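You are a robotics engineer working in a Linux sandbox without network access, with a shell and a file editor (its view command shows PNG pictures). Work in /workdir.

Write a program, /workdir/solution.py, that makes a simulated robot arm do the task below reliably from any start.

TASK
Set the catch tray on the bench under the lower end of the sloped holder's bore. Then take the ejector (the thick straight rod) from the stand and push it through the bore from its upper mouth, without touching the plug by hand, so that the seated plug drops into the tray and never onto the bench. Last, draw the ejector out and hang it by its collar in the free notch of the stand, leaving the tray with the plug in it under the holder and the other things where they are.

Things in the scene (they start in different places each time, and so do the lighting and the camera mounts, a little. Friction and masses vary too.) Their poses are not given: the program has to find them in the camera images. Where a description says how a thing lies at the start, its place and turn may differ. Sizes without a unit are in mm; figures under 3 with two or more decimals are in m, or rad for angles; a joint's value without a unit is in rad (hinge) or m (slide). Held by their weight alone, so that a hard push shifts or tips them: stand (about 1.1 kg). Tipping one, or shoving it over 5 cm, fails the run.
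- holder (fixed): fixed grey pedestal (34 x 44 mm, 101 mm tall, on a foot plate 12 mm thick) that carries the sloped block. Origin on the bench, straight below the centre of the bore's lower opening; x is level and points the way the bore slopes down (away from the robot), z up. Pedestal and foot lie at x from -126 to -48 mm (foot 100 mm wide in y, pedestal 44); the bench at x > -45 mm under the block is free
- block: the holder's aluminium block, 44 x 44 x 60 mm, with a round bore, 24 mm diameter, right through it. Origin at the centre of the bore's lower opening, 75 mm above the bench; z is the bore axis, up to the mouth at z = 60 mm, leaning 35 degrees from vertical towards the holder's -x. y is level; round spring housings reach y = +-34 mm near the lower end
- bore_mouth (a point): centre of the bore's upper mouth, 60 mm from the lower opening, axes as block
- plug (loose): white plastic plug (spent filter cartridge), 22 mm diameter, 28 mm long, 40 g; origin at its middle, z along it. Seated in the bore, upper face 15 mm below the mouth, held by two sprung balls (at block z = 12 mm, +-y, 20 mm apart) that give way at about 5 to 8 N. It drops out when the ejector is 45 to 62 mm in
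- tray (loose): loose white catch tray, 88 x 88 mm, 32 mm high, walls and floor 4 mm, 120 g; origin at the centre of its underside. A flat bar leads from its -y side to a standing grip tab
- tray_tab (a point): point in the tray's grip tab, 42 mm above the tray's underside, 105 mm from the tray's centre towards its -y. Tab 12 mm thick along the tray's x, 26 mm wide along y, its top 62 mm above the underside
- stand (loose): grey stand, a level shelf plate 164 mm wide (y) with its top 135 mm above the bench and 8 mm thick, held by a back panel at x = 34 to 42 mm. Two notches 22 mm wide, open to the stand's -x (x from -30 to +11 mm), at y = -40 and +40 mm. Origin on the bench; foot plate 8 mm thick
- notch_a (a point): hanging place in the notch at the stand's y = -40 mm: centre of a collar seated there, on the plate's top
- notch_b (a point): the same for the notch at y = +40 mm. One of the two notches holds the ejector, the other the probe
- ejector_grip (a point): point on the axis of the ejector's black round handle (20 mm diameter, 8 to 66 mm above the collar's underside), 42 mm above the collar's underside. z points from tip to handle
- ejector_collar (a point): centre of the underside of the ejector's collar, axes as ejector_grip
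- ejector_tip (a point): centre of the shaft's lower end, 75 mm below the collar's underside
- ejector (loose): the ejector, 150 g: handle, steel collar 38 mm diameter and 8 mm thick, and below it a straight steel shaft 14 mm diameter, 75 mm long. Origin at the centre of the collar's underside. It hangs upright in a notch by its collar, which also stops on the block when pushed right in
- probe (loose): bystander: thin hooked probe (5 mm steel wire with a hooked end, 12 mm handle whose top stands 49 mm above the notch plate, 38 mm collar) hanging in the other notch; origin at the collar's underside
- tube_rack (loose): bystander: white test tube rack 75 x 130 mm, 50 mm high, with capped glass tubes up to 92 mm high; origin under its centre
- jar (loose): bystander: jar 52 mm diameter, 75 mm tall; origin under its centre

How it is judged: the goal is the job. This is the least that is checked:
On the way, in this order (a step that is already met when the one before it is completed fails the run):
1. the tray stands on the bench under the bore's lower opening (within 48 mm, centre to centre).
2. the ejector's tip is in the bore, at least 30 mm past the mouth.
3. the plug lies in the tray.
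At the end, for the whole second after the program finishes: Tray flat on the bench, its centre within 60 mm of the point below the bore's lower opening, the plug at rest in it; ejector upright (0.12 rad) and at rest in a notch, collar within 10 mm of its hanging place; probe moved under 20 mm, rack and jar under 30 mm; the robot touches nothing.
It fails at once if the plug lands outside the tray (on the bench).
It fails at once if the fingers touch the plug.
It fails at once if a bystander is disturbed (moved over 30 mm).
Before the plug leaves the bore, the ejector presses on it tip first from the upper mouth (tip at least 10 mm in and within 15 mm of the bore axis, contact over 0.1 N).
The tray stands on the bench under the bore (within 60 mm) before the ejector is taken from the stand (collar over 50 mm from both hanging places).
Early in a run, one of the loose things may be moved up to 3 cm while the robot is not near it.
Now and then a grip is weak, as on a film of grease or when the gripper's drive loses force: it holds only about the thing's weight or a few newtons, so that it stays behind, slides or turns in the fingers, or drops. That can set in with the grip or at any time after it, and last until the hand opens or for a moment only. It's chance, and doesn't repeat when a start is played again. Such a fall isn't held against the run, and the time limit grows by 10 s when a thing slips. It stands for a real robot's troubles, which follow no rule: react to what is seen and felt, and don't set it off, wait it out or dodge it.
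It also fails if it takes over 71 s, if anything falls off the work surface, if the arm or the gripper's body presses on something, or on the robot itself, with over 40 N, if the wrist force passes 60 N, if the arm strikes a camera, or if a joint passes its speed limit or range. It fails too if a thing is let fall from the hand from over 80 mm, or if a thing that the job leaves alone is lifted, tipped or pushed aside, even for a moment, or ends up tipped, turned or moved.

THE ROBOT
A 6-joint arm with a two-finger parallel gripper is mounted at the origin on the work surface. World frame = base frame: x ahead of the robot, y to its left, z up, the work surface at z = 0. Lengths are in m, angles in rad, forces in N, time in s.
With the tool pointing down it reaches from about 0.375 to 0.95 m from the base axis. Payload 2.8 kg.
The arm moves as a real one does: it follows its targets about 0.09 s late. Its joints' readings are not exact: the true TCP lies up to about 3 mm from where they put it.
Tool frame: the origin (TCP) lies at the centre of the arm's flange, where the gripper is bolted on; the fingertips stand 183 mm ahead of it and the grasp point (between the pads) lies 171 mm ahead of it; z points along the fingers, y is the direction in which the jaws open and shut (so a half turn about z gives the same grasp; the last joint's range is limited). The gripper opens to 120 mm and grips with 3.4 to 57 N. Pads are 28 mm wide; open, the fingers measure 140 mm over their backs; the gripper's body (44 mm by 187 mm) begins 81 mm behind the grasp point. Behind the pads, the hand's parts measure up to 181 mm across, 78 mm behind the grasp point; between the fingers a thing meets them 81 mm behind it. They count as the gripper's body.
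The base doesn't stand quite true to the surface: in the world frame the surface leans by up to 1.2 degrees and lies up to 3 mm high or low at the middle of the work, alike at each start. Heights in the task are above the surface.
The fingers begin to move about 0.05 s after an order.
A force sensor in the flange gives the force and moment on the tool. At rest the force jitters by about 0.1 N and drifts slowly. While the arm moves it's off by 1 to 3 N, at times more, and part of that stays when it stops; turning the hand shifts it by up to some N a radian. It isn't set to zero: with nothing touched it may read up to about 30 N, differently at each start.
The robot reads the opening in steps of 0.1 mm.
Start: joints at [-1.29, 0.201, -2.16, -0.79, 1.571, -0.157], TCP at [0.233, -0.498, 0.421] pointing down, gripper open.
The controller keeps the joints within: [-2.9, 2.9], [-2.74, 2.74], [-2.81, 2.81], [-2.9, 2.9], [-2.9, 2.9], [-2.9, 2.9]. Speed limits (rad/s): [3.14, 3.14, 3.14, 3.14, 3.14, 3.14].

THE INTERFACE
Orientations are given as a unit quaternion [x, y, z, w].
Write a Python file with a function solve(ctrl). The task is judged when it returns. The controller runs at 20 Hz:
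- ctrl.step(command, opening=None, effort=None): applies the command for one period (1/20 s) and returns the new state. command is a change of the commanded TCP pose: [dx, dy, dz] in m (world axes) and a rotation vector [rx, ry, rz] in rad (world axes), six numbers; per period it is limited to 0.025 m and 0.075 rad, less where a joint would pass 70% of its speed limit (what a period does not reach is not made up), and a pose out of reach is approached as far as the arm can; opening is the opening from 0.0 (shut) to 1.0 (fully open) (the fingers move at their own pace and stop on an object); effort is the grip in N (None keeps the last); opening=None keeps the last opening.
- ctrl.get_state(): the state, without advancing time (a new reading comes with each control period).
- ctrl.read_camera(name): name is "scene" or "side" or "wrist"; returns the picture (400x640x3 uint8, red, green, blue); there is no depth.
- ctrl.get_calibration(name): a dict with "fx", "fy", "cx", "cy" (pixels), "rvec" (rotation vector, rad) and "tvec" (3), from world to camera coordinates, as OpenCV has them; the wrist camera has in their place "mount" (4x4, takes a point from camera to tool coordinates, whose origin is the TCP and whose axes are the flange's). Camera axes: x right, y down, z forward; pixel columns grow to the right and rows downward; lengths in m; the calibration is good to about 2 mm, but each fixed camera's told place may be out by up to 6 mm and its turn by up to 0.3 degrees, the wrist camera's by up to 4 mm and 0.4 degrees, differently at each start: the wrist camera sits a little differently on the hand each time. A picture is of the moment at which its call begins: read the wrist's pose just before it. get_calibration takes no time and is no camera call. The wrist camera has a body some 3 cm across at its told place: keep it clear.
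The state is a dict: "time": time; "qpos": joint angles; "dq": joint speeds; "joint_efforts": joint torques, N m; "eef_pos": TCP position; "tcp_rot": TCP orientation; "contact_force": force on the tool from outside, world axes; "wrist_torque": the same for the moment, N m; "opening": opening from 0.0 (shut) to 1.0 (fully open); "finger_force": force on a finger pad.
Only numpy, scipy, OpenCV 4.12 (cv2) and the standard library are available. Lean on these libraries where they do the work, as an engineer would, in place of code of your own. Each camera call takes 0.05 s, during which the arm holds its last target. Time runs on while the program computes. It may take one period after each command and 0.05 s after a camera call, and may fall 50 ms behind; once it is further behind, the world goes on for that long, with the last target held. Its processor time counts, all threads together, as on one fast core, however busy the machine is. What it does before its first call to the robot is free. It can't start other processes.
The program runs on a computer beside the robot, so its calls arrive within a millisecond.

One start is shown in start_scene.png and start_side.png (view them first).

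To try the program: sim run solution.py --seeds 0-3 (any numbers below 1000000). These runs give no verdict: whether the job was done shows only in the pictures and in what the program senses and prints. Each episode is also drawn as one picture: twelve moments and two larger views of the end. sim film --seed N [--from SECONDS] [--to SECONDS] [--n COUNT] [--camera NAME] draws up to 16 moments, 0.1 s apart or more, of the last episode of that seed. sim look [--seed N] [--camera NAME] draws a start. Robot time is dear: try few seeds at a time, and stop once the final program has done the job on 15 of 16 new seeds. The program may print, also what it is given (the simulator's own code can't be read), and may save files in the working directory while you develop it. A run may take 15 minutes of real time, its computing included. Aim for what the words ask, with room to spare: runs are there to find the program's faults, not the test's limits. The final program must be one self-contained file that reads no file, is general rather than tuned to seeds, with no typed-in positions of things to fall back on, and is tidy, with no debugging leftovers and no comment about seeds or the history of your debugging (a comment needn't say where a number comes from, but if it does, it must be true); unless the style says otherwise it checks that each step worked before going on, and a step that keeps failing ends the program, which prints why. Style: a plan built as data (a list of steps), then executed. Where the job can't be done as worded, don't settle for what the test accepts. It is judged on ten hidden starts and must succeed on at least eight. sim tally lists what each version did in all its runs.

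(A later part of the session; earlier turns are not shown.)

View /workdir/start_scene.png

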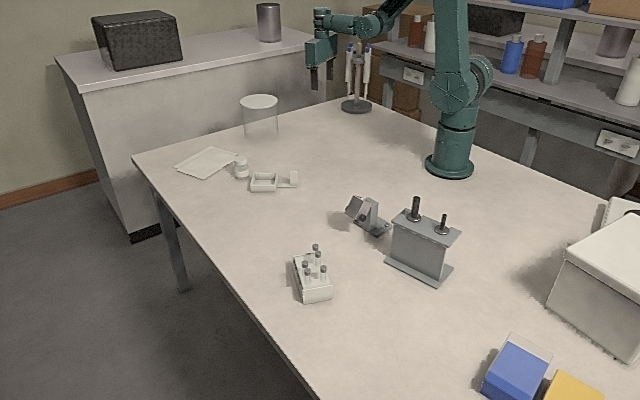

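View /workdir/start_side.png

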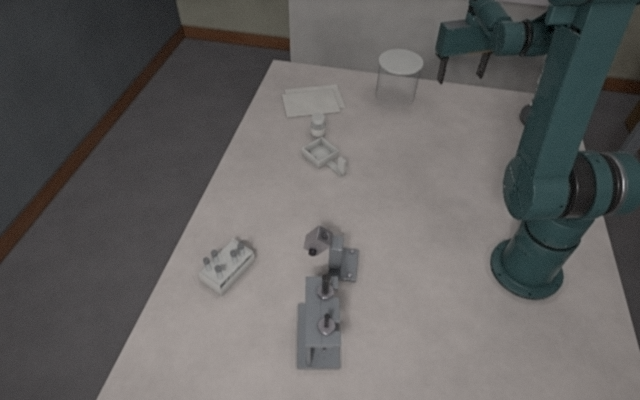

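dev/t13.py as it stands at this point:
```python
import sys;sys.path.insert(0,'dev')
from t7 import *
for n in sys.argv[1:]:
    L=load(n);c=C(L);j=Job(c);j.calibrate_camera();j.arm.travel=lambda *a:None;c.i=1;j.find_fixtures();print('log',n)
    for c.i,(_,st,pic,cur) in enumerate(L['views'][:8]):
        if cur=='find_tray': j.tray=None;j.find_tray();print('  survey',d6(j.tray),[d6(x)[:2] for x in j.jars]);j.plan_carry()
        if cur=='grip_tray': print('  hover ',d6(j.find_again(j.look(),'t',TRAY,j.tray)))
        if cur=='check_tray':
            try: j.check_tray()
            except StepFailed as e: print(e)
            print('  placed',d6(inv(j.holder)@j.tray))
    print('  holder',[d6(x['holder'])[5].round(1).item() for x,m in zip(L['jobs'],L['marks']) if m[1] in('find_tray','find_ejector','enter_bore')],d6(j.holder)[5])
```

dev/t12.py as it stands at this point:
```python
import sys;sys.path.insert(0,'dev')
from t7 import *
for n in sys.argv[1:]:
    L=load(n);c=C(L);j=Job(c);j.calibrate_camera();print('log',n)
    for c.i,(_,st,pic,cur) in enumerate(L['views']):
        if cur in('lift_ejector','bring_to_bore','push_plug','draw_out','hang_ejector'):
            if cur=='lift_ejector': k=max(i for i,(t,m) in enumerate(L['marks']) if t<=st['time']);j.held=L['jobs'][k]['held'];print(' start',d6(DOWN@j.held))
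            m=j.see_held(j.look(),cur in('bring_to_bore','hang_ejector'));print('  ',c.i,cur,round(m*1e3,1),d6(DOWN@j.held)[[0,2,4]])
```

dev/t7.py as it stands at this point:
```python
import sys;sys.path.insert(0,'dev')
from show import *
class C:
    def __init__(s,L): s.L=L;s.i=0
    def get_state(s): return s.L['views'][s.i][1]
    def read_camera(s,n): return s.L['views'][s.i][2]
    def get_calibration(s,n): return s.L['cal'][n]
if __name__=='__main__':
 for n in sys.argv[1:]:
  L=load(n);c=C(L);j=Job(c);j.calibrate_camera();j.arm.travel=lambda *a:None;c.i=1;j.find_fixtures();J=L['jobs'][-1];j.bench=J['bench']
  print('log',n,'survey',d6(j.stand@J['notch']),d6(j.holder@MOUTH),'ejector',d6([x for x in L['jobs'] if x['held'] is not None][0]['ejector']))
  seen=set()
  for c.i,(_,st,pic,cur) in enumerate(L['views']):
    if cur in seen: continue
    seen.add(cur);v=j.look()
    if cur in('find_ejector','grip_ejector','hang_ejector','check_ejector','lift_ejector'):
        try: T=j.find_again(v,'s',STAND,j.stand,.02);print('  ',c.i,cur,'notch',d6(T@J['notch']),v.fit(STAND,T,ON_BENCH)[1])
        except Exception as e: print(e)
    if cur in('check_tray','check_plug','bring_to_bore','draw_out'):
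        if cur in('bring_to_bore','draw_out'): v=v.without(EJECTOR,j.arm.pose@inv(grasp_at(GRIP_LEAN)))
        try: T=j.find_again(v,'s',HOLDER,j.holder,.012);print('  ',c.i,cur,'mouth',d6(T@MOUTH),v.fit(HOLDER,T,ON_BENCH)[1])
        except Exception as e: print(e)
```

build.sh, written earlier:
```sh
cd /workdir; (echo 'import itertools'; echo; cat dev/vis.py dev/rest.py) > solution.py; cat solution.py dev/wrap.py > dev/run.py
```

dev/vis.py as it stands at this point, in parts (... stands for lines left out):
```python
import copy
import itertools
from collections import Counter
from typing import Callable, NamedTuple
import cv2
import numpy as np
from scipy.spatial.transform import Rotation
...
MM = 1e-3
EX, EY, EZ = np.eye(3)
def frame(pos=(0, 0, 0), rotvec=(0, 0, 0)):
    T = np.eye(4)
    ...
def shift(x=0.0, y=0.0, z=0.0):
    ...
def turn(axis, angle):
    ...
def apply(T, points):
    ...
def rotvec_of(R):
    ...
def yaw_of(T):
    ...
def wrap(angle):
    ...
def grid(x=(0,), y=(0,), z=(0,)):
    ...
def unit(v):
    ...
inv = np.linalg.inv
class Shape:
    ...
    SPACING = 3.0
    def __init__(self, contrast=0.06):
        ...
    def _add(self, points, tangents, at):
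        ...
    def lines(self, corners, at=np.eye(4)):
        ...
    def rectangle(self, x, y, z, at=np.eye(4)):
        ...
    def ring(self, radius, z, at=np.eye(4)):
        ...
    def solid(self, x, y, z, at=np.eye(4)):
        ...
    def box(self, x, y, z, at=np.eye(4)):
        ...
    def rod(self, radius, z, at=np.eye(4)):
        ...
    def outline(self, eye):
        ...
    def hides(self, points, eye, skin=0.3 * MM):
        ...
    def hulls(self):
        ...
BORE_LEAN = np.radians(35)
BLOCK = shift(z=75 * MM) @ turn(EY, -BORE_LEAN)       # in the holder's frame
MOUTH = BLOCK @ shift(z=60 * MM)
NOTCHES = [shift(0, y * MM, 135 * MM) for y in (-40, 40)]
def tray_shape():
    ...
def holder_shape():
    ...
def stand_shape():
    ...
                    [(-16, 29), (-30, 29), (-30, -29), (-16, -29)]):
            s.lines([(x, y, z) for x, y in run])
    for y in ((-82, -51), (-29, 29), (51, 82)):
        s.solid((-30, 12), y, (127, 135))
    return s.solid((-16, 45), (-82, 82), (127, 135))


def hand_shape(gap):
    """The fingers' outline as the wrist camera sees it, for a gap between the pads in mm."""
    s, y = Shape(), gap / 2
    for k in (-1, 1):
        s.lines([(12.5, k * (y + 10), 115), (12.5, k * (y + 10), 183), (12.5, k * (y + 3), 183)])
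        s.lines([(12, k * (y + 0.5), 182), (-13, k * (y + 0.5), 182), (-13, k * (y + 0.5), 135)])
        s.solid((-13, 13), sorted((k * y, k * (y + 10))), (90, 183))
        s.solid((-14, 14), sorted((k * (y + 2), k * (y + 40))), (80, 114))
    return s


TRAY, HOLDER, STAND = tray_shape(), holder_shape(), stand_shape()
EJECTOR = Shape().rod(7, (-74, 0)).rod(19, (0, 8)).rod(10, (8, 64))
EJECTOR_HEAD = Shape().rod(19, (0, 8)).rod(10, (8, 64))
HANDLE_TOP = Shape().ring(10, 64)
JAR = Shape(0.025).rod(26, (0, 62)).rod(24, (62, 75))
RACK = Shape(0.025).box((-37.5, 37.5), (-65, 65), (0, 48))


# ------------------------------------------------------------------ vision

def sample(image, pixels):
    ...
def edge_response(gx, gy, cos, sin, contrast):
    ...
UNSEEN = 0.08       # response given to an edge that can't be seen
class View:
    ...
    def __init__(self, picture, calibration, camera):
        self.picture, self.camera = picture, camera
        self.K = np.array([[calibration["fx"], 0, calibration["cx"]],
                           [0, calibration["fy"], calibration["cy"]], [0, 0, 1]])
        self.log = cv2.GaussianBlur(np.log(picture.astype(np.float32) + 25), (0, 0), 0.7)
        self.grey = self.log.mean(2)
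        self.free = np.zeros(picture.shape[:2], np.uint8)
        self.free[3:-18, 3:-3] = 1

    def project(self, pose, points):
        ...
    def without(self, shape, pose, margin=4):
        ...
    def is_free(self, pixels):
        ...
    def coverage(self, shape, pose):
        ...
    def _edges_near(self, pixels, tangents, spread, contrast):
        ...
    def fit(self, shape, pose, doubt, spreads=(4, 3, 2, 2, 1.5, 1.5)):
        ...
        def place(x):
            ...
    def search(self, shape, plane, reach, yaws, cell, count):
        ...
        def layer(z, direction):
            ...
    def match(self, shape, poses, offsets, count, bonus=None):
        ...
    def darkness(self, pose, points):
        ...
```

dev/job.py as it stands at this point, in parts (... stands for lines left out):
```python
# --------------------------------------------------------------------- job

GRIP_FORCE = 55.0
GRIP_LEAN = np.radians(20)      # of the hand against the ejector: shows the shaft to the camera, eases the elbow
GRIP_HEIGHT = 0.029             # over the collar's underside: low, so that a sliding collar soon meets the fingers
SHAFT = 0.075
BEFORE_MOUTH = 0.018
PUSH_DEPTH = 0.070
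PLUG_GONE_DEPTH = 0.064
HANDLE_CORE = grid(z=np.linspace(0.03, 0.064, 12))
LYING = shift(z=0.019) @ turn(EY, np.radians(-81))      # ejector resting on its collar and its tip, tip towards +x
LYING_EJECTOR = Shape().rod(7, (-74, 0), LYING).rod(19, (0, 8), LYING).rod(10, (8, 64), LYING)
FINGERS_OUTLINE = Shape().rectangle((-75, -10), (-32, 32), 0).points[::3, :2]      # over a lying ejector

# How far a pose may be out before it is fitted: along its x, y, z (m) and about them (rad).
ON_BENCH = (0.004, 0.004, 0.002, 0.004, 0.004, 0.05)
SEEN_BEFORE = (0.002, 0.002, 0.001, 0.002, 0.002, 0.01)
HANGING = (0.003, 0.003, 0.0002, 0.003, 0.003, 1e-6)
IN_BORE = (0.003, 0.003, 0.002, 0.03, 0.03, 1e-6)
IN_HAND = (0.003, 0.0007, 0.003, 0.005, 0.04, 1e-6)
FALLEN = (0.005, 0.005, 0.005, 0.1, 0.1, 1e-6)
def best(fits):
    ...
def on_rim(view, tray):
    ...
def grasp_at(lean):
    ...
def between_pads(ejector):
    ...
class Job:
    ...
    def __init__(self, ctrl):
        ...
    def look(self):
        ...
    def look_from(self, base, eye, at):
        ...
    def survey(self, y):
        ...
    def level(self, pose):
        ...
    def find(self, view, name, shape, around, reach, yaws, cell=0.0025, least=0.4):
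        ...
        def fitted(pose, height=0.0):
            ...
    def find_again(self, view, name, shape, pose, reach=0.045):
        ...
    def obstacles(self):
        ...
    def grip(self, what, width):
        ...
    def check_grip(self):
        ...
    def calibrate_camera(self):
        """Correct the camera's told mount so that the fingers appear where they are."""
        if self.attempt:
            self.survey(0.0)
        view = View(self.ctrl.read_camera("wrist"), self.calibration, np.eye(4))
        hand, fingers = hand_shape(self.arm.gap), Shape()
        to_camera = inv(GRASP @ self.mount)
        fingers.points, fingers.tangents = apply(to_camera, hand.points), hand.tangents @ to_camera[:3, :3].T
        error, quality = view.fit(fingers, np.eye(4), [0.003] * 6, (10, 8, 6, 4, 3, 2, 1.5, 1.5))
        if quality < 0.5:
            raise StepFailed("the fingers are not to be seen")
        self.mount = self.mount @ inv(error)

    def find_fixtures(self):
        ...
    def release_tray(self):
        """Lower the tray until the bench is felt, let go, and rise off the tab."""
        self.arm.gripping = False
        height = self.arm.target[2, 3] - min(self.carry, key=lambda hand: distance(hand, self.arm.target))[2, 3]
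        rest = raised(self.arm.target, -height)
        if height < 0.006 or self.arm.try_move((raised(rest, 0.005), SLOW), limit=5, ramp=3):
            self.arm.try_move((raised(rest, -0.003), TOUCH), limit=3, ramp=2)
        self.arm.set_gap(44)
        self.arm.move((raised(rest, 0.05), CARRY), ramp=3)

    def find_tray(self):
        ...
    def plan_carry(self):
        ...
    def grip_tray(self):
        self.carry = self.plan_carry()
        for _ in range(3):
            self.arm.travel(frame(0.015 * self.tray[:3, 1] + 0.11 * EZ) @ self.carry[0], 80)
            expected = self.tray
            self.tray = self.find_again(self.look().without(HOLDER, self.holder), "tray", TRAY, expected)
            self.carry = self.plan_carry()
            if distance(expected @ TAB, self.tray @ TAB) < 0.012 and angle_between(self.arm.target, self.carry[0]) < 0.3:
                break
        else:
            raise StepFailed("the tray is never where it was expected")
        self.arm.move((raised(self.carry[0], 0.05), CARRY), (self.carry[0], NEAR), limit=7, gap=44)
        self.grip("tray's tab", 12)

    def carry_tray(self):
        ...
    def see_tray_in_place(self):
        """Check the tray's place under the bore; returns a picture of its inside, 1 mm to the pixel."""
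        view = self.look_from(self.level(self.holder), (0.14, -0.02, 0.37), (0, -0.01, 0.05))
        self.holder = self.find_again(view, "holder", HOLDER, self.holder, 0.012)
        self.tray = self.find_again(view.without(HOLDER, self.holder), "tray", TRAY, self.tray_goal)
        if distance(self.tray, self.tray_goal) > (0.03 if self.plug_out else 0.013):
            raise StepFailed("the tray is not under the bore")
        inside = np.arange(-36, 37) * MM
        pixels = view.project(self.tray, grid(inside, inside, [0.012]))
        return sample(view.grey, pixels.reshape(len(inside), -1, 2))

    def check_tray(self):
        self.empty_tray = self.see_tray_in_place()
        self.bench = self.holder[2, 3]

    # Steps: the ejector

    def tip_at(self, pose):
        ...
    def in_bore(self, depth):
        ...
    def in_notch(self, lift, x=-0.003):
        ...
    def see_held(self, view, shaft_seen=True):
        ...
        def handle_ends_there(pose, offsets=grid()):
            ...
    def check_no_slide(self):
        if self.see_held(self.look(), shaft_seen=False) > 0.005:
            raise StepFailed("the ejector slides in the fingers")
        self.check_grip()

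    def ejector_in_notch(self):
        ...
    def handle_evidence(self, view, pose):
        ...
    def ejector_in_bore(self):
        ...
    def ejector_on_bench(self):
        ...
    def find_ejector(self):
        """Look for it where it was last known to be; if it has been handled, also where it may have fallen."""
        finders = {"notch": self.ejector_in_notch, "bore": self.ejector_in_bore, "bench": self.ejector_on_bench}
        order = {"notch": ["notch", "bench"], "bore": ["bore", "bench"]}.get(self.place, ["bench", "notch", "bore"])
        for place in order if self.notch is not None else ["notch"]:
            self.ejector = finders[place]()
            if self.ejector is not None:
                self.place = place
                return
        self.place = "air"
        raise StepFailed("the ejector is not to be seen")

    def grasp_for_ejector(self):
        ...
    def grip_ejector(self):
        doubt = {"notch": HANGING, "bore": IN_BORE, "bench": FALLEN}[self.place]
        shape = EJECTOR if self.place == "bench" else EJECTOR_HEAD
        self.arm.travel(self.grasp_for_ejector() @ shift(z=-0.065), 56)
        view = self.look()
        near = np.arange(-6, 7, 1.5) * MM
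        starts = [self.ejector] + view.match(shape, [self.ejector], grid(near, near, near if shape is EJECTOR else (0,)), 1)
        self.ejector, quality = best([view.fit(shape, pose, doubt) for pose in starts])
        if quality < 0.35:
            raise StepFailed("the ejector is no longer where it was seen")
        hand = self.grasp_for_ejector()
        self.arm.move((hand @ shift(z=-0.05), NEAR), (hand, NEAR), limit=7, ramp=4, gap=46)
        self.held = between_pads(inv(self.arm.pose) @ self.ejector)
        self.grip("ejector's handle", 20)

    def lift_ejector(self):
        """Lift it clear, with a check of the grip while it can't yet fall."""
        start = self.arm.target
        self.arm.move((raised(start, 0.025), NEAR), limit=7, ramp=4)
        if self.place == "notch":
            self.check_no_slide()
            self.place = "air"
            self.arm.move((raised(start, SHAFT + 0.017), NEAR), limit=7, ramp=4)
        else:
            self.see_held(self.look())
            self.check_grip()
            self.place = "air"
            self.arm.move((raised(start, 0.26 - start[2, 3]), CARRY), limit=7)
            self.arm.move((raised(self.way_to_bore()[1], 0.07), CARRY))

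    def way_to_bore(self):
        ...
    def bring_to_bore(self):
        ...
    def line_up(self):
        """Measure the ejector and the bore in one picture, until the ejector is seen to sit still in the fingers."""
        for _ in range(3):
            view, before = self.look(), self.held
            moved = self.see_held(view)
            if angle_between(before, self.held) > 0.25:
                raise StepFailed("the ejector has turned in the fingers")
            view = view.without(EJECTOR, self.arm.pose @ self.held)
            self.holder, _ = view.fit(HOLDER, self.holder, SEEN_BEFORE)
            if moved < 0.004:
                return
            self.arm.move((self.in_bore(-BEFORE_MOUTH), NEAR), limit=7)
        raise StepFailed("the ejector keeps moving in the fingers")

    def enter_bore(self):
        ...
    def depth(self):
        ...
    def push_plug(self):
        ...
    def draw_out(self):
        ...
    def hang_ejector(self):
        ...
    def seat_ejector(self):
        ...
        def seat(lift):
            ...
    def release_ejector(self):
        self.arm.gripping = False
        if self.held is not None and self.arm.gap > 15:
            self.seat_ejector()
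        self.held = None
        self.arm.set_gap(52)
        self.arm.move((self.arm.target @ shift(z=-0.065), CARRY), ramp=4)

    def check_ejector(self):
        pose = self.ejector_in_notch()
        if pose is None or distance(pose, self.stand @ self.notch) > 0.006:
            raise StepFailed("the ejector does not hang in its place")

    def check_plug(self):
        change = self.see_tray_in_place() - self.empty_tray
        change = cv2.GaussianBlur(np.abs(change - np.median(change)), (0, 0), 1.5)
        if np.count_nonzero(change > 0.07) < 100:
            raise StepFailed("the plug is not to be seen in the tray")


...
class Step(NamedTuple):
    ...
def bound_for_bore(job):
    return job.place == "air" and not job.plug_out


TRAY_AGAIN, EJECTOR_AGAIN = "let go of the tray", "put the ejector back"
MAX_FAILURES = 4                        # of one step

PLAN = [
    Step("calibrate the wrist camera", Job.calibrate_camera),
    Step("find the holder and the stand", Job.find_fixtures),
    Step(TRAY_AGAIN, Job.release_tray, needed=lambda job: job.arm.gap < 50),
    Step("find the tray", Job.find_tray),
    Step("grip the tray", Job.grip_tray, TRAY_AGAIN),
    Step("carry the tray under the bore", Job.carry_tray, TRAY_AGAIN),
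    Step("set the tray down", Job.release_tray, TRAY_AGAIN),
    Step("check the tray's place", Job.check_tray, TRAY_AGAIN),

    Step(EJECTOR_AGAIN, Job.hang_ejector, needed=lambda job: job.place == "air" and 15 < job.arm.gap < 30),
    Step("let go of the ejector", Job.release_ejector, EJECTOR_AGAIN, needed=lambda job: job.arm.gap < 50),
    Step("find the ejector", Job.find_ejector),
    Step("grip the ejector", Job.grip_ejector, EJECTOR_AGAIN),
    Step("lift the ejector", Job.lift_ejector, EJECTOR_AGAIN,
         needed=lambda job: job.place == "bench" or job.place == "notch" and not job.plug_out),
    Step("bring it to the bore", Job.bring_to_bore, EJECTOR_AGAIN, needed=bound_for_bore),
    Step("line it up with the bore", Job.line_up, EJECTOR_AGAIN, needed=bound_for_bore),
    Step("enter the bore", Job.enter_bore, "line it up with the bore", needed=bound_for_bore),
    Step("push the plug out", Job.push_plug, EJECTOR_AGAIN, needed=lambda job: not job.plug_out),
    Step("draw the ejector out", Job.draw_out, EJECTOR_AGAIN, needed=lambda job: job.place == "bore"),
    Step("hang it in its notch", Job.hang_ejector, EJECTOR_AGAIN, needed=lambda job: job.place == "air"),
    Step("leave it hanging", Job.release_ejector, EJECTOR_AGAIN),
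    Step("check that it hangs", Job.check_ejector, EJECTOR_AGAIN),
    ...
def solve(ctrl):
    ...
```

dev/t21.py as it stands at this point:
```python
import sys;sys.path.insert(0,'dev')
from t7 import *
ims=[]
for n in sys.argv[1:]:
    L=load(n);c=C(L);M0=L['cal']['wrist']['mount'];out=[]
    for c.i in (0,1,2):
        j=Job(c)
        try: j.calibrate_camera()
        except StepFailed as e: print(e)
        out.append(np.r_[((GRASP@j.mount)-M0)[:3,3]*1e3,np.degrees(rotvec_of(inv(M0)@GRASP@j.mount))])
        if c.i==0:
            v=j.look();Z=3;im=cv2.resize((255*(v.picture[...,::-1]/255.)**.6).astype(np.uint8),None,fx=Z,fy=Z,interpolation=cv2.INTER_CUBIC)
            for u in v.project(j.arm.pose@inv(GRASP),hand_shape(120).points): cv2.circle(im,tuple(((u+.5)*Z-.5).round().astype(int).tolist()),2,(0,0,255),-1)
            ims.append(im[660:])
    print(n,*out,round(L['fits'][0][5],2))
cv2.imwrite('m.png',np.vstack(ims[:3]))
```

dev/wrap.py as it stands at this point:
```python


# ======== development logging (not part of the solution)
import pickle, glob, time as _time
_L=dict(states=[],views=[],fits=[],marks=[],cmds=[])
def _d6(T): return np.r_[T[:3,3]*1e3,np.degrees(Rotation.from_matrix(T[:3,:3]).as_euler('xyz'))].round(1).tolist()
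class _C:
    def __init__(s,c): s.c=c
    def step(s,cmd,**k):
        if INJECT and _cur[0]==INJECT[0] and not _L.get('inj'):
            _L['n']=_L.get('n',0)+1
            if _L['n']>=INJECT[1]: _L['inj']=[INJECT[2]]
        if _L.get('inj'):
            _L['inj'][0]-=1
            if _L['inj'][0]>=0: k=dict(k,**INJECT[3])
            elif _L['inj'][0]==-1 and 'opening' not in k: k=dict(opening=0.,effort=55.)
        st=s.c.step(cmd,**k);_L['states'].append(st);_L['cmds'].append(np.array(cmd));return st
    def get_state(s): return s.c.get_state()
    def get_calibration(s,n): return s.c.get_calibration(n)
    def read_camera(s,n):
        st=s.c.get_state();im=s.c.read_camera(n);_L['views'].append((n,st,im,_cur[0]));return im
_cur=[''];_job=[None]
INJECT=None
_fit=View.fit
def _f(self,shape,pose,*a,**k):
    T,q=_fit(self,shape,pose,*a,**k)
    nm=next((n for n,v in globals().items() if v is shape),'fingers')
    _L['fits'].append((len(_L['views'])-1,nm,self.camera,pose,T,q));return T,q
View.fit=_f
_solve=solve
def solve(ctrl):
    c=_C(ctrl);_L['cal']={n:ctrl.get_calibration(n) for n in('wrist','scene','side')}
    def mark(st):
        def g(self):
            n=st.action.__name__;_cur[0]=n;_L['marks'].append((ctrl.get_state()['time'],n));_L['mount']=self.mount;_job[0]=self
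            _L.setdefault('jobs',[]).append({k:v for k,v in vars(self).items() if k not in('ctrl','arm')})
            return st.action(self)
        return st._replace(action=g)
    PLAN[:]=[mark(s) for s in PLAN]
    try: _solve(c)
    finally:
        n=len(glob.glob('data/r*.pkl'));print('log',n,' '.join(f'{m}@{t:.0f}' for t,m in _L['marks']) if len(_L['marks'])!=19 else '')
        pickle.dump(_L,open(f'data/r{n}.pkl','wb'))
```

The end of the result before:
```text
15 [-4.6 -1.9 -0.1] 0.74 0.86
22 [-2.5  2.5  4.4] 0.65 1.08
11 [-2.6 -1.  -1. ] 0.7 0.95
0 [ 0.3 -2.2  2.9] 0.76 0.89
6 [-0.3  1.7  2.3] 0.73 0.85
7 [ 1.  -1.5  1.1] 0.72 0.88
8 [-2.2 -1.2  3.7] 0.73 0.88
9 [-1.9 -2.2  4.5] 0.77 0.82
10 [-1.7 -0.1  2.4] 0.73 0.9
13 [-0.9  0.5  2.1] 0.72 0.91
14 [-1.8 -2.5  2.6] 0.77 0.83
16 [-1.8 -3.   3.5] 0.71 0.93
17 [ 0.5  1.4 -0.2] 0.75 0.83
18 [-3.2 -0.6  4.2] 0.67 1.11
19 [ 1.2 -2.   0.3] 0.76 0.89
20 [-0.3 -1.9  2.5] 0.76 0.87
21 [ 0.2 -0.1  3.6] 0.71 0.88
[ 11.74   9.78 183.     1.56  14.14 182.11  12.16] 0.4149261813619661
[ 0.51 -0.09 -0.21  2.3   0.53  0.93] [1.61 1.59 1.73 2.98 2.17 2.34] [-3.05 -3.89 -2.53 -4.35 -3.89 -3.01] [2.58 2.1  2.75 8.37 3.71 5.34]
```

```bash
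cd /workdir; python3 - <<'E'
s=open('dev/vis.py').read()
a=s.index("def hand_shape");b=s.index("TRAY, HOLDER, STAND =")
s=s[:a]+'''def hand_shape(gap):
    """The hand in the tool frame, for a gap between the pads in mm. Its edges are the fingers' silhouette in the
    wrist camera, as measured in that camera's pictures."""
    s, y = Shape(0.1), gap / 2
    for k in (-1, 1):
        s.lines([(11.7, k * (y + 12.2), 118), (11.7, k * (y + 9.8), 181)])
        for start in (4, 5.5):
            s.lines([(11.7, k * (y + start), 183), (11.7, k * (y + start + 3.2), 183)])
        s.lines([(11, k * (y + 1.5), 182), (-12, k * (y + 1.5), 182)])
        s.lines([(-14.1, k * (y + 1.5), 179), (-14.1, k * (y + 1.5), 138)])
        s.solid((-13, 13), sorted((k * (y + 1), k * (y + 11))), (90, 183))
        s.solid((-14, 14), sorted((k * (y + 2), k * (y + 40))), (80, 114))
    return s.solid((-22, 22), (-94, 94), (60, 81))


'''+s[b:]
s=s.replace("self.free[3:-18, 3:-3] = 1","self.free[3:-3, 3:-3] = 1")
open('dev/vis.py','w').write(s)
j=open('dev/job.py').read()
j=j.replace('''        view = View(self.ctrl.read_camera("wrist"), self.calibration, np.eye(4))
        hand, fingers = hand_shape(self.arm.gap), Shape()
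''','''        grey = cv2.GaussianBlur(self.ctrl.read_camera("wrist").mean(2).astype(np.float32), (0, 0), 0.7)
        grey = cv2.morphologyEx(grey, cv2.MORPH_OPEN, np.ones((5, 5))) / np.median(grey[:240])      # no pad texture
        view = View(np.dstack([255 * np.clip(grey, 0.3, 0.55)] * 3), self.calibration, np.eye(4))
        hand = hand_shape(self.arm.gap)
        fingers = Shape(hand.contrast)
''').replace("(10, 8, 6, 4, 3, 2, 1.5, 1.5))\n        if quality < 0.5:","(12, 8, 6, 4, 3, 2, 1.5, 1.5))\n        if quality < 0.75:")
j=j.replace("GRIP_HEIGHT = 0.029","GRIP_HEIGHT = 0.030")
j=j.replace("if distance(self.tray, self.tray_goal) > (","if distance(self.level(self.tray), self.level(self.tray_goal)) > (")
open('dev/job.py','w').write(j)
E
sh dev/build.sh; sed -i "s/print(n,\*out,round(L\['fits'\]\[0\]\[5\],2))/print(n,*out,np.round(Q[-3:],2).tolist())/; s/^ims=\[\]/ims=[];Q=[];_f=View.fit\ndef f(*a):\n    r=_f(*a);Q.append(r[1]);return r\nView.fit=f/" dev/t21.py; python3 dev/t21.py 15 22 11 0 6 7 8 9 10 13 14 16 17 18 19 20 21; python3 dev/t13.py 22 15 16 17 18 19 20 21; python3 dev/t12.py 15 16 17 | cut -c1-70
```

```text
15 [-3.8 -1.5 -2.3 -0.1 -0.1 -0.1] [-4.  -1.3 -2.3 -0.1 -0.1 -0.1] [-3.8 -1.6 -2.3 -0.1 -0.1 -0.1] [0.95, 0.95, 0.95]
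22 [-2.   2.9  2.   0.1  0.   0. ] [-2.   2.9  1.9  0.1  0.1 -0. ] [-2.   2.9  1.9  0.1  0.1 -0. ] [0.9, 0.95, 0.99]
11 [-1.6 -0.7 -3.4 -0.1  0.   0.1] [-1.7 -0.8 -3.6 -0.1  0.   0.1] [-1.8 -0.8 -2.9 -0.1 -0.1 -0. ] [0.94, 0.94, 0.87]
0 [ 1.1 -2.1  0.6 -0.   0.1  0.2] [ 0.8 -1.9  0.9  0.   0.   0.1] [ 1.  -2.1  0.8 -0.   0.1  0.2] [0.98, 0.95, 0.95]
6 [ 0.6  1.9  0.1 -0.1  0.   0. ] [ 0.5  2.   0.6 -0.  -0.  -0. ] [ 0.5  2.  -0.1 -0.   0.   0.1] [0.94, 0.93, 0.97]
7 [ 2.  -1.  -1.2 -0.1 -0.1 -0.1] [ 1.9 -1.  -1.2 -0.  -0.1 -0.1] [ 1.9 -1.  -1.3 -0.1 -0.1 -0.1] [0.94, 0.99, 0.97]
8 [-1.4 -1.   1.6 -0.  -0.  -0.1] [-1.4 -0.8  1.1 -0.   0.   0.1] [-1.4 -0.9  0.9 -0.   0.1  0.1] [0.94, 0.95, 0.98]
9 [-1.  -1.9  2.4 -0.   0.   0.1] [-1.1 -2.   2.3 -0.   0.   0.1] [-1.  -2.   2.9 -0.1  0.  -0. ] [0.98, 0.93, 0.93]
10 [-0.9  0.3  0.1 -0.  -0.   0.1] [-1.   0.4 -0.2  0.1 -0.   0.1] [-1.1  0.4 -0.1  0.1 -0.   0.1] [0.98, 0.96, 0.97]
13 [-0.3  1.  -0.1  0.  -0.1 -0.2] [-0.3  1.   0.  -0.  -0.1 -0.2] [-0.2  1.   0.  -0.1 -0.1 -0.2] [0.95, 0.95, 0.94]
14 [-0.8 -2.1  0.4 -0.2 -0.1  0. ] [-1.1 -2.1  0.7 -0.1 -0.1 -0. ] [-0.8 -2.2  0.5 -0.2 -0.   0. ] [0.98, 0.9, 0.94]
16 [-0.8 -2.6  1.4 -0.1 -0.1 -0.1] [-0.9 -2.5  1.2 -0.1 -0.1 -0.1] [-0.8 -2.5  1.3 -0.2 -0.1 -0.1] [0.92, 0.98, 0.93]
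17 [ 1.5  1.7 -2.4 -0.1  0.1  0.1] [ 1.3  1.7 -2.1 -0.1  0.   0.1] [ 1.3  1.7 -2.6 -0.1  0.1  0.2] [0.99, 0.97, 0.98]
18 [-2.4 -0.3  1.9 -0.   0.  -0. ] [-2.5 -0.4  2.  -0.   0.1 -0. ] [-2.5 -0.4  2.  -0.   0.1 -0. ] [0.9, 0.94, 0.98]
19 [ 2.1 -1.5 -2.1 -0.1 -0.2 -0.2] [ 2.3 -1.6 -2.1 -0.1 -0.1 -0.2] [ 2.2 -1.5 -2.  -0.1 -0.2 -0.2] [0.99, 0.98, 0.94]
20 [ 0.8 -1.7  0.3 -0.1  0.   0. ] [ 0.8 -1.6  0.2 -0.1  0.   0. ] [ 0.7 -1.6  0.2 -0.1  0.   0. ] [0.95, 0.96, 0.96]
21 [ 1.   0.2  1.3  0.  -0.1 -0.1] [ 1.   0.1  1.6 -0.1 -0.  -0.2] [ 1.   0.2  1.6 -0.  -0.1 -0.1] [0.96, 0.93, 0.89]
log 22
  survey [ 490.3 -197.4   -3.3   -0.     0.   -18.7] [array([ 706., -380.]), array([ 756., -400.])]
  hover  [ 493.3 -199.4   -0.2   -0.     0.1  -18.8]
  placed [17.  -1.6 -3.2  0.3 -0.3 -1.2]
  survey [714.2 -67.5  -6.    0.1  -0.1 -15.8] [array([ 706., -380.]), array([ 756., -400.])]
  hover  [717.8 -68.7  -3.1  -0.    0.  -17. ]
  placed [18.   6.  -3.4  0.4 -0.3 -0.4]
  holder [-16.8, -15.7, -15.8, -15.8, -15.8, -15.8] -15.61203475336216
log 15
  survey [ 528.  -271.2   -4.6    0.    -0.   -78.1] [array([ 702., -384.])]
  hover  [ 528.9 -272.     0.6   -0.1   -0.1  -78.1]
  placed [20.1 -7.  -2.9  0.4  0.1 -0.8]
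  holder [-8.1, -7.6, -7.6, -7.6, -7.9, -7.9] -7.528765723002812
log 16
  survey [ 401.9 -136.2   -2.5    0.     0.1   77.3] [array([ 712., -376.])]
  hover  [ 401.3 -136.     1.1    0.2    0.3   77.3]
  placed [17.5 -1.8 -2.8  0.4  0.1 -0.1]
  holder [-8.4, -8.2, -8.7] -8.252528079810705
log 17
  survey [ 499.1 -186.6   -3.7   -0.     0.   101.7] [array([ 740., -386.])]
  hover  [ 499.8 -187.2    1.4    0.4    0.2  101.9]
  placed [14.6 -1.2 -2.1  0.2 -0.4 -0.1]
  holder [-12.2, -12.2, -12.4] -12.239493279448647
log 18
  survey [ 454.8 -179.9   -2.9    0.1    0.1  -29.3] [array([ 718., -390.])]
  hover  [ 456.3 -182.5    1.3    0.1    0.3  -29.5]
  placed [16.2  4.  -1.7  0.4 -0.1  1.2]
  holder [-10.3, -11.4, -11.7] -11.367446556551583
log 19
  survey [ 472.4 -240.3   -3.4   -0.    -0.   -17.5] [array([ 638., -364.])]
  hover  [ 475.2 -240.6    1.3   -0.     0.2  -17.4]
  placed [14.5  0.2 -2.3  0.5 -0.2  0.5]
  holder [-15.6, -15.8, -16.3] -15.832166527322793
log 20
  survey [ 622.1 -215.8   -3.3   -0.1   -0.2 -120.8] [array([ 652., -356.]), array([ 702., -368.])]
  hover  [ 622.7 -215.5   -0.7    0.    -0.2 -120.8]
  placed [20.5 -3.6 -1.9  0.3 -0.2 -0.7]
  holder [12.2, 12.3, 12.2] 12.344752992220801
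log 21
  survey [ 576.2 -210.4   -1.4   -0.    -0.   -31. ] [array([ 726., -414.])]
  hover  [ 578.9 -210.4   -0.3   -0.     0.2  -31.3]
  placed [19.6 -0.2 -2.2  0.5 -0.2  0.1]
  holder [-5.0, -5.1, -5.4] -5.115730074973569
log 15
 start [  9.5  -0.  -25.7  -0.  -20.    0. ]
   7 lift_ejector 4.5 [  5.1 -26.8 -20.1]
 start [  9.6  -0.  -26.1  -0.  -20.    0. ]
   10 lift_ejector 4.6 [  5.1 -27.5 -20. ]
 start [  9.3  -0.  -25.8  -0.  -20.    0. ]
   13 lift_ejector 5.1 [  4.6 -28.1 -20. ]
   15 push_plug 2.5 [  3.8 -30.4 -20. ]
   16 draw_out 0.1 [  3.8 -30.5 -20. ]
   19 draw_out 7.8 [  6.7 -23.1 -19.9]
   20 hang_ejector 2.3 [  6.3 -22.6 -18.4]
   21 hang_ejector 2.6 [  6.4 -21.1 -16.4]
   23 hang_ejector 0.7 [  6.7 -20.7 -16.5]
   25 hang_ejector 0.1 [  6.7 -20.7 -16.6]
   27 hang_ejector 0.0 [  6.7 -20.7 -16.5]
   29 hang_ejector 0.1 [  6.6 -20.8 -16.6]
log 16
 start [  9.7  -0.  -26.2  -0.  -20.    0. ]
   7 lift_ejector 1.3 [  8.6 -25.8 -19.9]
   9 push_plug 0.5 [  8.7 -25.4 -20. ]
   10 draw_out 0.5 [  8.5 -25.8 -20. ]
   11 hang_ejector 1.3 [  8.2 -25.3 -19.1]
log 17
 start [ 10.   -0.  -26.5  -0.  -20.    0. ]
   7 lift_ejector 1.1 [  9.7 -25.5 -19.9]
   9 push_plug 0.4 [  9.7 -25.1 -19.9]
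   10 draw_out 1.7 [ 10.2 -23.4 -20. ]
   11 hang_ejector 1.7 [ 10.  -23.  -18.7]
```

```bash
cd /workdir; cat > dev/t23.py <<'E'
import sys;sys.path.insert(0,'dev')
from t7 import *
tip=lambda h:(DOWN@h@shift(z=-SHAFT))[[0,2],3]*1e3
E={}
for n in sys.argv[1:]:
    L=load(n);c=C(L);j=Job(c);j.calibrate_camera();k=[m[1] for m in L['marks']].index('lift_ejector');h=L['jobs'][k]['held'];out=[];seen=set()
    for c.i,(_,st,pic,cur) in enumerate(L['views']):
        if cur in('lift_ejector','line_up','push_plug','draw_out','hang_ejector') and cur not in seen:
            seen.add(cur);full=cur in('line_up','hang_ejector');v=j.look()
            j.held=h;j.see_held(v,full);h=j.held
            j.held=h@shift(z=.014)@turn(EY,.25*full)
            try: j.see_held(v,full)
            except StepFailed: out.append('FAIL');continue
            d=tip(j.held)-tip(h);E.setdefault(cur,[]).append(np.linalg.norm(d));out.append(f'{cur[:4]} {d6(DOWN@h)[4]:.1f} {d}')
    print(n,*out)
print({k:np.round([np.median(v),max(v)],1) for k,v in E.items()})
E
python3 dev/t23.py 6 7 8 9 10 13 14 16 17 18 19 20 21
```

```text
6 lift -19.8 [1.  2.9] push -19.9 [0.3 1.8] draw -19.8 [-0.1  0.2] hang -18.5 [ 0.  -0.1]
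7 lift -19.8 [-0.1  0.1] push -19.9 [0.2 0. ] draw -19.9 [ 0. -0.] hang -18.5 [ 0.  -0.1]
8 lift -20.1 [0.1 0. ] push -20.1 [-0.1  0.1] draw -20.0 [-0.   0.1] hang -18.9 [-0.2 -0. ]
9 lift -20.0 [-0.  -0.1] line -19.3 [-0.1  0.1] push -19.3 [-0.  0.] draw -19.3 [0.1 0. ] hang -18.8 [-0.2  0. ]
10 lift -19.9 [-0.1 -0. ] line -19.5 [-0.4 -2.2] push -19.5 [-0.  0.] draw -19.4 [-0.1  0. ] hang -19.1 [-0.   0.1]
13 lift -19.9 [0.3 0.5] line -19.5 [-0.  0.] push -19.4 [-0.1  0. ] draw -19.4 [-0.1 -0. ] hang -18.5 [ 0.1 -0.1]
14 lift -20.0 [1.7 5.7] line -19.6 [0. 0.] push -19.6 [-0.   0.1] draw -19.7 [-0. -0.] hang -18.8 [-0.   0.2]
16 lift -19.9 [0.9 2.7] line -19.8 [0.2 2. ] push -19.9 [0.1 0. ] draw -19.9 [ 0. -0.] hang -19.0 [-0.1  0. ]
17 lift -19.9 [0.5 2.1] line -19.7 [0.5 1.6] push -19.8 [0.1 0. ] draw -19.8 [0.1 0.1] hang -18.7 [-0.   0.2]
18 lift -20.1 [0.4 0.9] line -19.6 [-0.  0.] push -19.7 [0.2 0.1] draw -19.7 [0.2 0.1] hang -18.8 [-0.1  0.1]
19 lift -19.9 [0.6 1.5] line -19.5 [ 0. -0.] push -19.5 [0. 0.] draw -19.5 [-0.  0.] hang -18.9 [0.1 0. ]
20 lift -20.0 [ 0. -0.] line -19.2 [-0.   0.1] push -19.1 [-0.1  0. ] draw -19.1 [-0.1  0. ] hang -18.7 [ 0.1 -0. ]
21 lift -19.9 [1.7 5.2] line -19.4 [0. 0.] push -19.4 [0. 0.] draw -19.4 [ 0. -0.] hang -18.7 [ 0.1 -0.1]
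{'lift_ejector': array([1. , 5.9]), 'push_plug': array([0.1, 1.8]), 'draw_out': array([0.1, 0.2]), 'hang_ejector': array([0.1, 0.2]), 'line_up': array([0.1, 2.3])}
```

```bash
cd /workdir; python3 - <<'E'
s=open('dev/vis.py').read()
s=s.replace("EJECTOR = Shape().rod(7, (-74, 0)).rod(19, (0, 8)).rod(10, (8, 64))","EJECTOR = ejector_shape(np.eye(4))")
s=s.replace("def hand_shape",'''def ejector_shape(at):
    """Its ends are chamfered, so its outline is a little shorter than it is."""
    return Shape().rod(7, (-72.5, 0), at).rod(19, (0, 8), at).rod(10, (8, 64), at)


def hand_shape''')
open('dev/vis.py','w').write(s)
j=open('dev/job.py').read()
j=j.replace("Shape().rod(7, (-74, 0), LYING).rod(19, (0, 8), LYING).rod(10, (8, 64), LYING)","ejector_shape(LYING)")
j=j.replace("shaft_seen=False) > 0.005","shaft_seen=False) > 0.006")
j=j.replace('''        order = {"notch": ["notch", "bench"], "bore": ["bore", "bench"]}.get(self.place, ["bench", "notch", "bore"])
        for place in order if self.notch is not None else ["notch"]:''','''        order = sorted(("bench", "notch", "bore"), key=lambda place: place != self.place)
        for place in order if self.notch is not None else ["notch"]:''').replace('''        self.place = "air"
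        raise StepFailed("the ejector is not to be seen")''','''        raise StepFailed("the ejector is not to be seen")''')
j=j.replace('''        self.held = between_pads(inv(self.arm.pose) @ self.ejector)
        self.grip("ejector's handle", 20)
''','''        self.grip("ejector's handle", 20)
        self.held = between_pads(inv(self.arm.pose) @ self.ejector)
''')
j=j.replace('''            self.seat_ejector()
        self.held = None''','''            self.seat_ejector()
        elif self.place == "air":               # dropped: note where it is likeliest to be
            near = [place for place, hand in (("notch", self.in_notch(SHAFT)), ("bore", self.in_bore(0)))
                    if distance(hand, self.arm.pose) < 0.03]
            self.place = (near + ["bench"])[0]
        self.held = None''')
j=j.replace('''        for _ in range(3):
            view, before = self.look(), self.held
''','''        before = self.held
        for _ in range(3):
            view = self.look()
''')
j=j.replace('''        height = self.arm.target[2, 3] - min(self.carry, key=lambda hand: distance(hand, self.arm.target))[2, 3]
        rest = raised(self.arm.target, -height)
        if height < 0.006 or self.arm.try_move((raised(rest, 0.005), SLOW), limit=5, ramp=3):
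            self.arm.try_move((raised(rest, -0.003), TOUCH), limit=3, ramp=2)
''','''        height = self.arm.target[2, 3] - min(self.carry, key=lambda hand: distance(hand, self.arm.target))[2, 3]
        rest = raised(self.arm.target, -height)
        if 6 < self.arm.gap < 20 and height > 0.002:
            self.arm.try_move((raised(rest, min(height, 0.006)), SLOW), (raised(rest, -0.003), TOUCH), limit=3.5, ramp=2)
''')
j=j.replace('''    Step("grip the ejector"''','''    Step("check that its fall has not moved the tray", Job.check_tray, TRAY_AGAIN,
         needed=lambda job: job.place == "bench" and not job.plug_out),
    Step("grip the ejector"''')
open('dev/job.py','w').write(j)
E
sh dev/build.sh; cat > dev/t24.py <<'E'
import sys;sys.path.insert(0,'dev')
from t7 import *
G={}
for n in sys.argv[1:]:
    L=load(n);c=C(L);j=Job(c);j.calibrate_camera();j.arm.travel=lambda *a:None;J=L['jobs'][-1];j.holder=J['holder'];j.tray_goal=J['tray_goal'];j.plug_out=True;j.bench=J['bench'];P=[]
    for c.i,v in enumerate(L['views']):
        if v[3] in('check_tray','check_plug'): P.append(j.see_tray_in_place())
    ch=P[-1]-P[0];ch=cv2.GaussianBlur(np.abs(ch-np.median(ch)),(0,0),1.5);print(n,np.count_nonzero(ch>.07),end=' | ')
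    M=L['marks']
    for k,(t,m) in enumerate(M[:-1]):
        St=[s for s in L['states'] if t-.15<s['time']<=M[k+1][0]]
        if len(St)<6 or n=='22': continue
        F=np.array([s['contact_force'] for s in St]);d=np.linalg.norm((F[1:]+F[:-1])/2-F[:3].mean(0),axis=1)-8*np.array([angle_between(tool(St[0]),tool(s)) for s in St[1:]])
        G.setdefault(m,[]).append(d.max())
print()
for k,v in G.items(): print(k,np.sort(v))
E
python3 dev/t24.py 6 7 8 9 10 13 14 16 17 18 19 20 21 22
inj(){ sed "s/^INJECT=None/INJECT=$1/" dev/run.py > dev/run_$2.py; sim run dev/run_$2.py --seeds $2; }; declare -f inj > dev/inj.sh
inj "('bring_to_bore',16,8,dict(opening=.3))" 5; inj "('hang_ejector',6,8,dict(opening=.3))" 15
```

```text
6 1651 | 7 1017 | 8 1406 | 9 1344 | 10 633 | 13 1591 | 14 1230 | 16 1374 | 17 1768 | 18 1528 | 19 1477 | 20 888 | 21 1042 | 22 637 | 
find_fixtures [0.8 0.8 1.2 1.4 1.4 1.4 1.6 1.6 1.7 1.8 2.  2.1 2.4]
find_tray [2.4 2.4 2.5 2.5 2.6 2.7 2.7 2.8 2.8 2.9 3.1 3.6 3.9]
grip_tray [0.7 0.7 0.8 0.9 0.9 1.  1.  1.1 1.3 1.4 1.4 1.5 1.7]
carry_tray [2.4 2.6 2.8 2.8 2.9 3.1 3.3 3.5 3.9 3.9 4.1 4.1 4.1]
release_tray [ 2.6  2.8  3.1  3.2  3.7  4.2  5.3  6.8  7.1  7.8  9.4  9.5 10.5]
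check_tray [2.7 2.8 2.9 3.  3.  3.  3.1 3.1 3.3 3.4 3.4 3.7 4.1]
find_ejector [1.1 1.1 1.1 1.3 1.3 1.8 1.8 2.  2.  2.4 2.7 2.8 3.3]
grip_ejector [0.4 0.7 0.9 0.9 1.  1.2 1.3 1.3 1.3 1.3 1.6 2.3 2.4]
lift_ejector [2.  3.1 3.3 3.7 3.8 4.1 4.3 4.8 4.9 5.3 5.3 5.7 6. ]
bring_to_bore [1.6 1.9 1.9 2.3 2.4 2.4 2.6 2.6 2.7 2.9 3.  3.4 3.7]
enter_bore [1.2 1.3 1.3 1.4 1.4 1.4 1.4 1.4 1.4 1.4 1.7 2.  2. ]
push_plug [3.2 3.3 3.4 3.6 3.6 3.9 3.9 4.1 4.3 4.4 4.7 4.8 4.9]
draw_out [1.6 1.7 1.7 1.9 1.9 2.  2.  2.1 2.1 2.2 2.4 2.6 2.8]
hang_ejector [0.8 1.3 1.3 1.4 1.4 1.6 1.7 1.7 1.7 1.8 2.1 2.1 2.3]
release_ejector [ 4.5  5.2  8.   8.9  9.2  9.6  9.9 10.7 11.3 11.6 11.9 12.1 12.1]
check_ejector [1.4 1.5 1.6 1.7 1.8 2.1 2.1 2.3 2.3 2.3 2.6 2.8 2.8]
seed 5: ran (46.68 s, 2.88 s of it while the program computed)
  peaks (forces smoothed over 0.04 s; joint_speed as a share of its limit): {'wrist_N': 5.06, 'joint_speed': 0.5}
  printed:
    20.7 s, lift the ejector: the hand met something on its way
    29.9 s, bring it to the bore: the fingers lost what they held
    33.8 s, grip the ejector: the fallen ejector is out of reach
    37.5 s, grip the ejector: the fallen ejector is out of reach
    41.3 s, grip the ejector: the fallen ejector is out of reach
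    45.1 s, grip the ejector: the fallen ejector is out of reach
    Giving up: 'grip the ejector' failed 4 times.
    log 23 calibrate_camera@0 find_fixtures@0 find_tray@3 grip_tray@5 carry_tray@8 release_tray@10 check_tray@13 find_ejector@16 grip_ejector@18 lift_ejector@20 release_ejector@21 find_ejector@23 grip_ejector@24 lift_ejector@26 bring_to_bore@28 release_ejector@30 find_ejector@31 check_tray@32 grip_ejector@34 find_ejector@34 check_tray@36 grip_ejector@38 find_ejector@38 check_tray@40 grip_ejector@42 find_ejector@42 check_tray@43 grip_ejector@45
seed 5 drawn, picture: /workdir/pics/film_30_5.png
1 run
seed 15: stopped at 38.73 s: the force at the wrist passed 60 N (38.73 s, 2.73 s of it while the program computed)
  peaks (forces smoothed over 0.04 s; joint_speed as a share of its limit): {'wrist_N': 60.38, 'joint_speed': 0.5}
  printed:
    29.8 s, hang it in its notch: the fingers lost what they held
    32.6 s, grip the ejector: the fallen ejector is out of reach
    33.3 s, grip the ejector: the fallen ejector is out of reach
    35.4 s, grip the ejector: the fallen ejector is out of reach
    log 24 calibrate_camera@0 find_fixtures@0 find_tray@3 grip_tray@5 carry_tray@8 release_tray@11 check_tray@13 find_ejector@16 grip_ejector@18 lift_ejector@20 bring_to_bore@22 line_up@23 enter_bore@24 push_plug@25 draw_out@27 hang_ejector@28 release_ejector@30 find_ejector@31 grip_ejector@33 find_ejector@33 grip_ejector@34 find_ejector@34 grip_ejector@36 find_ejector@36 grip_ejector@37
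seed 15 drawn, picture: /workdir/pics/film_31_15.png
1 run
```

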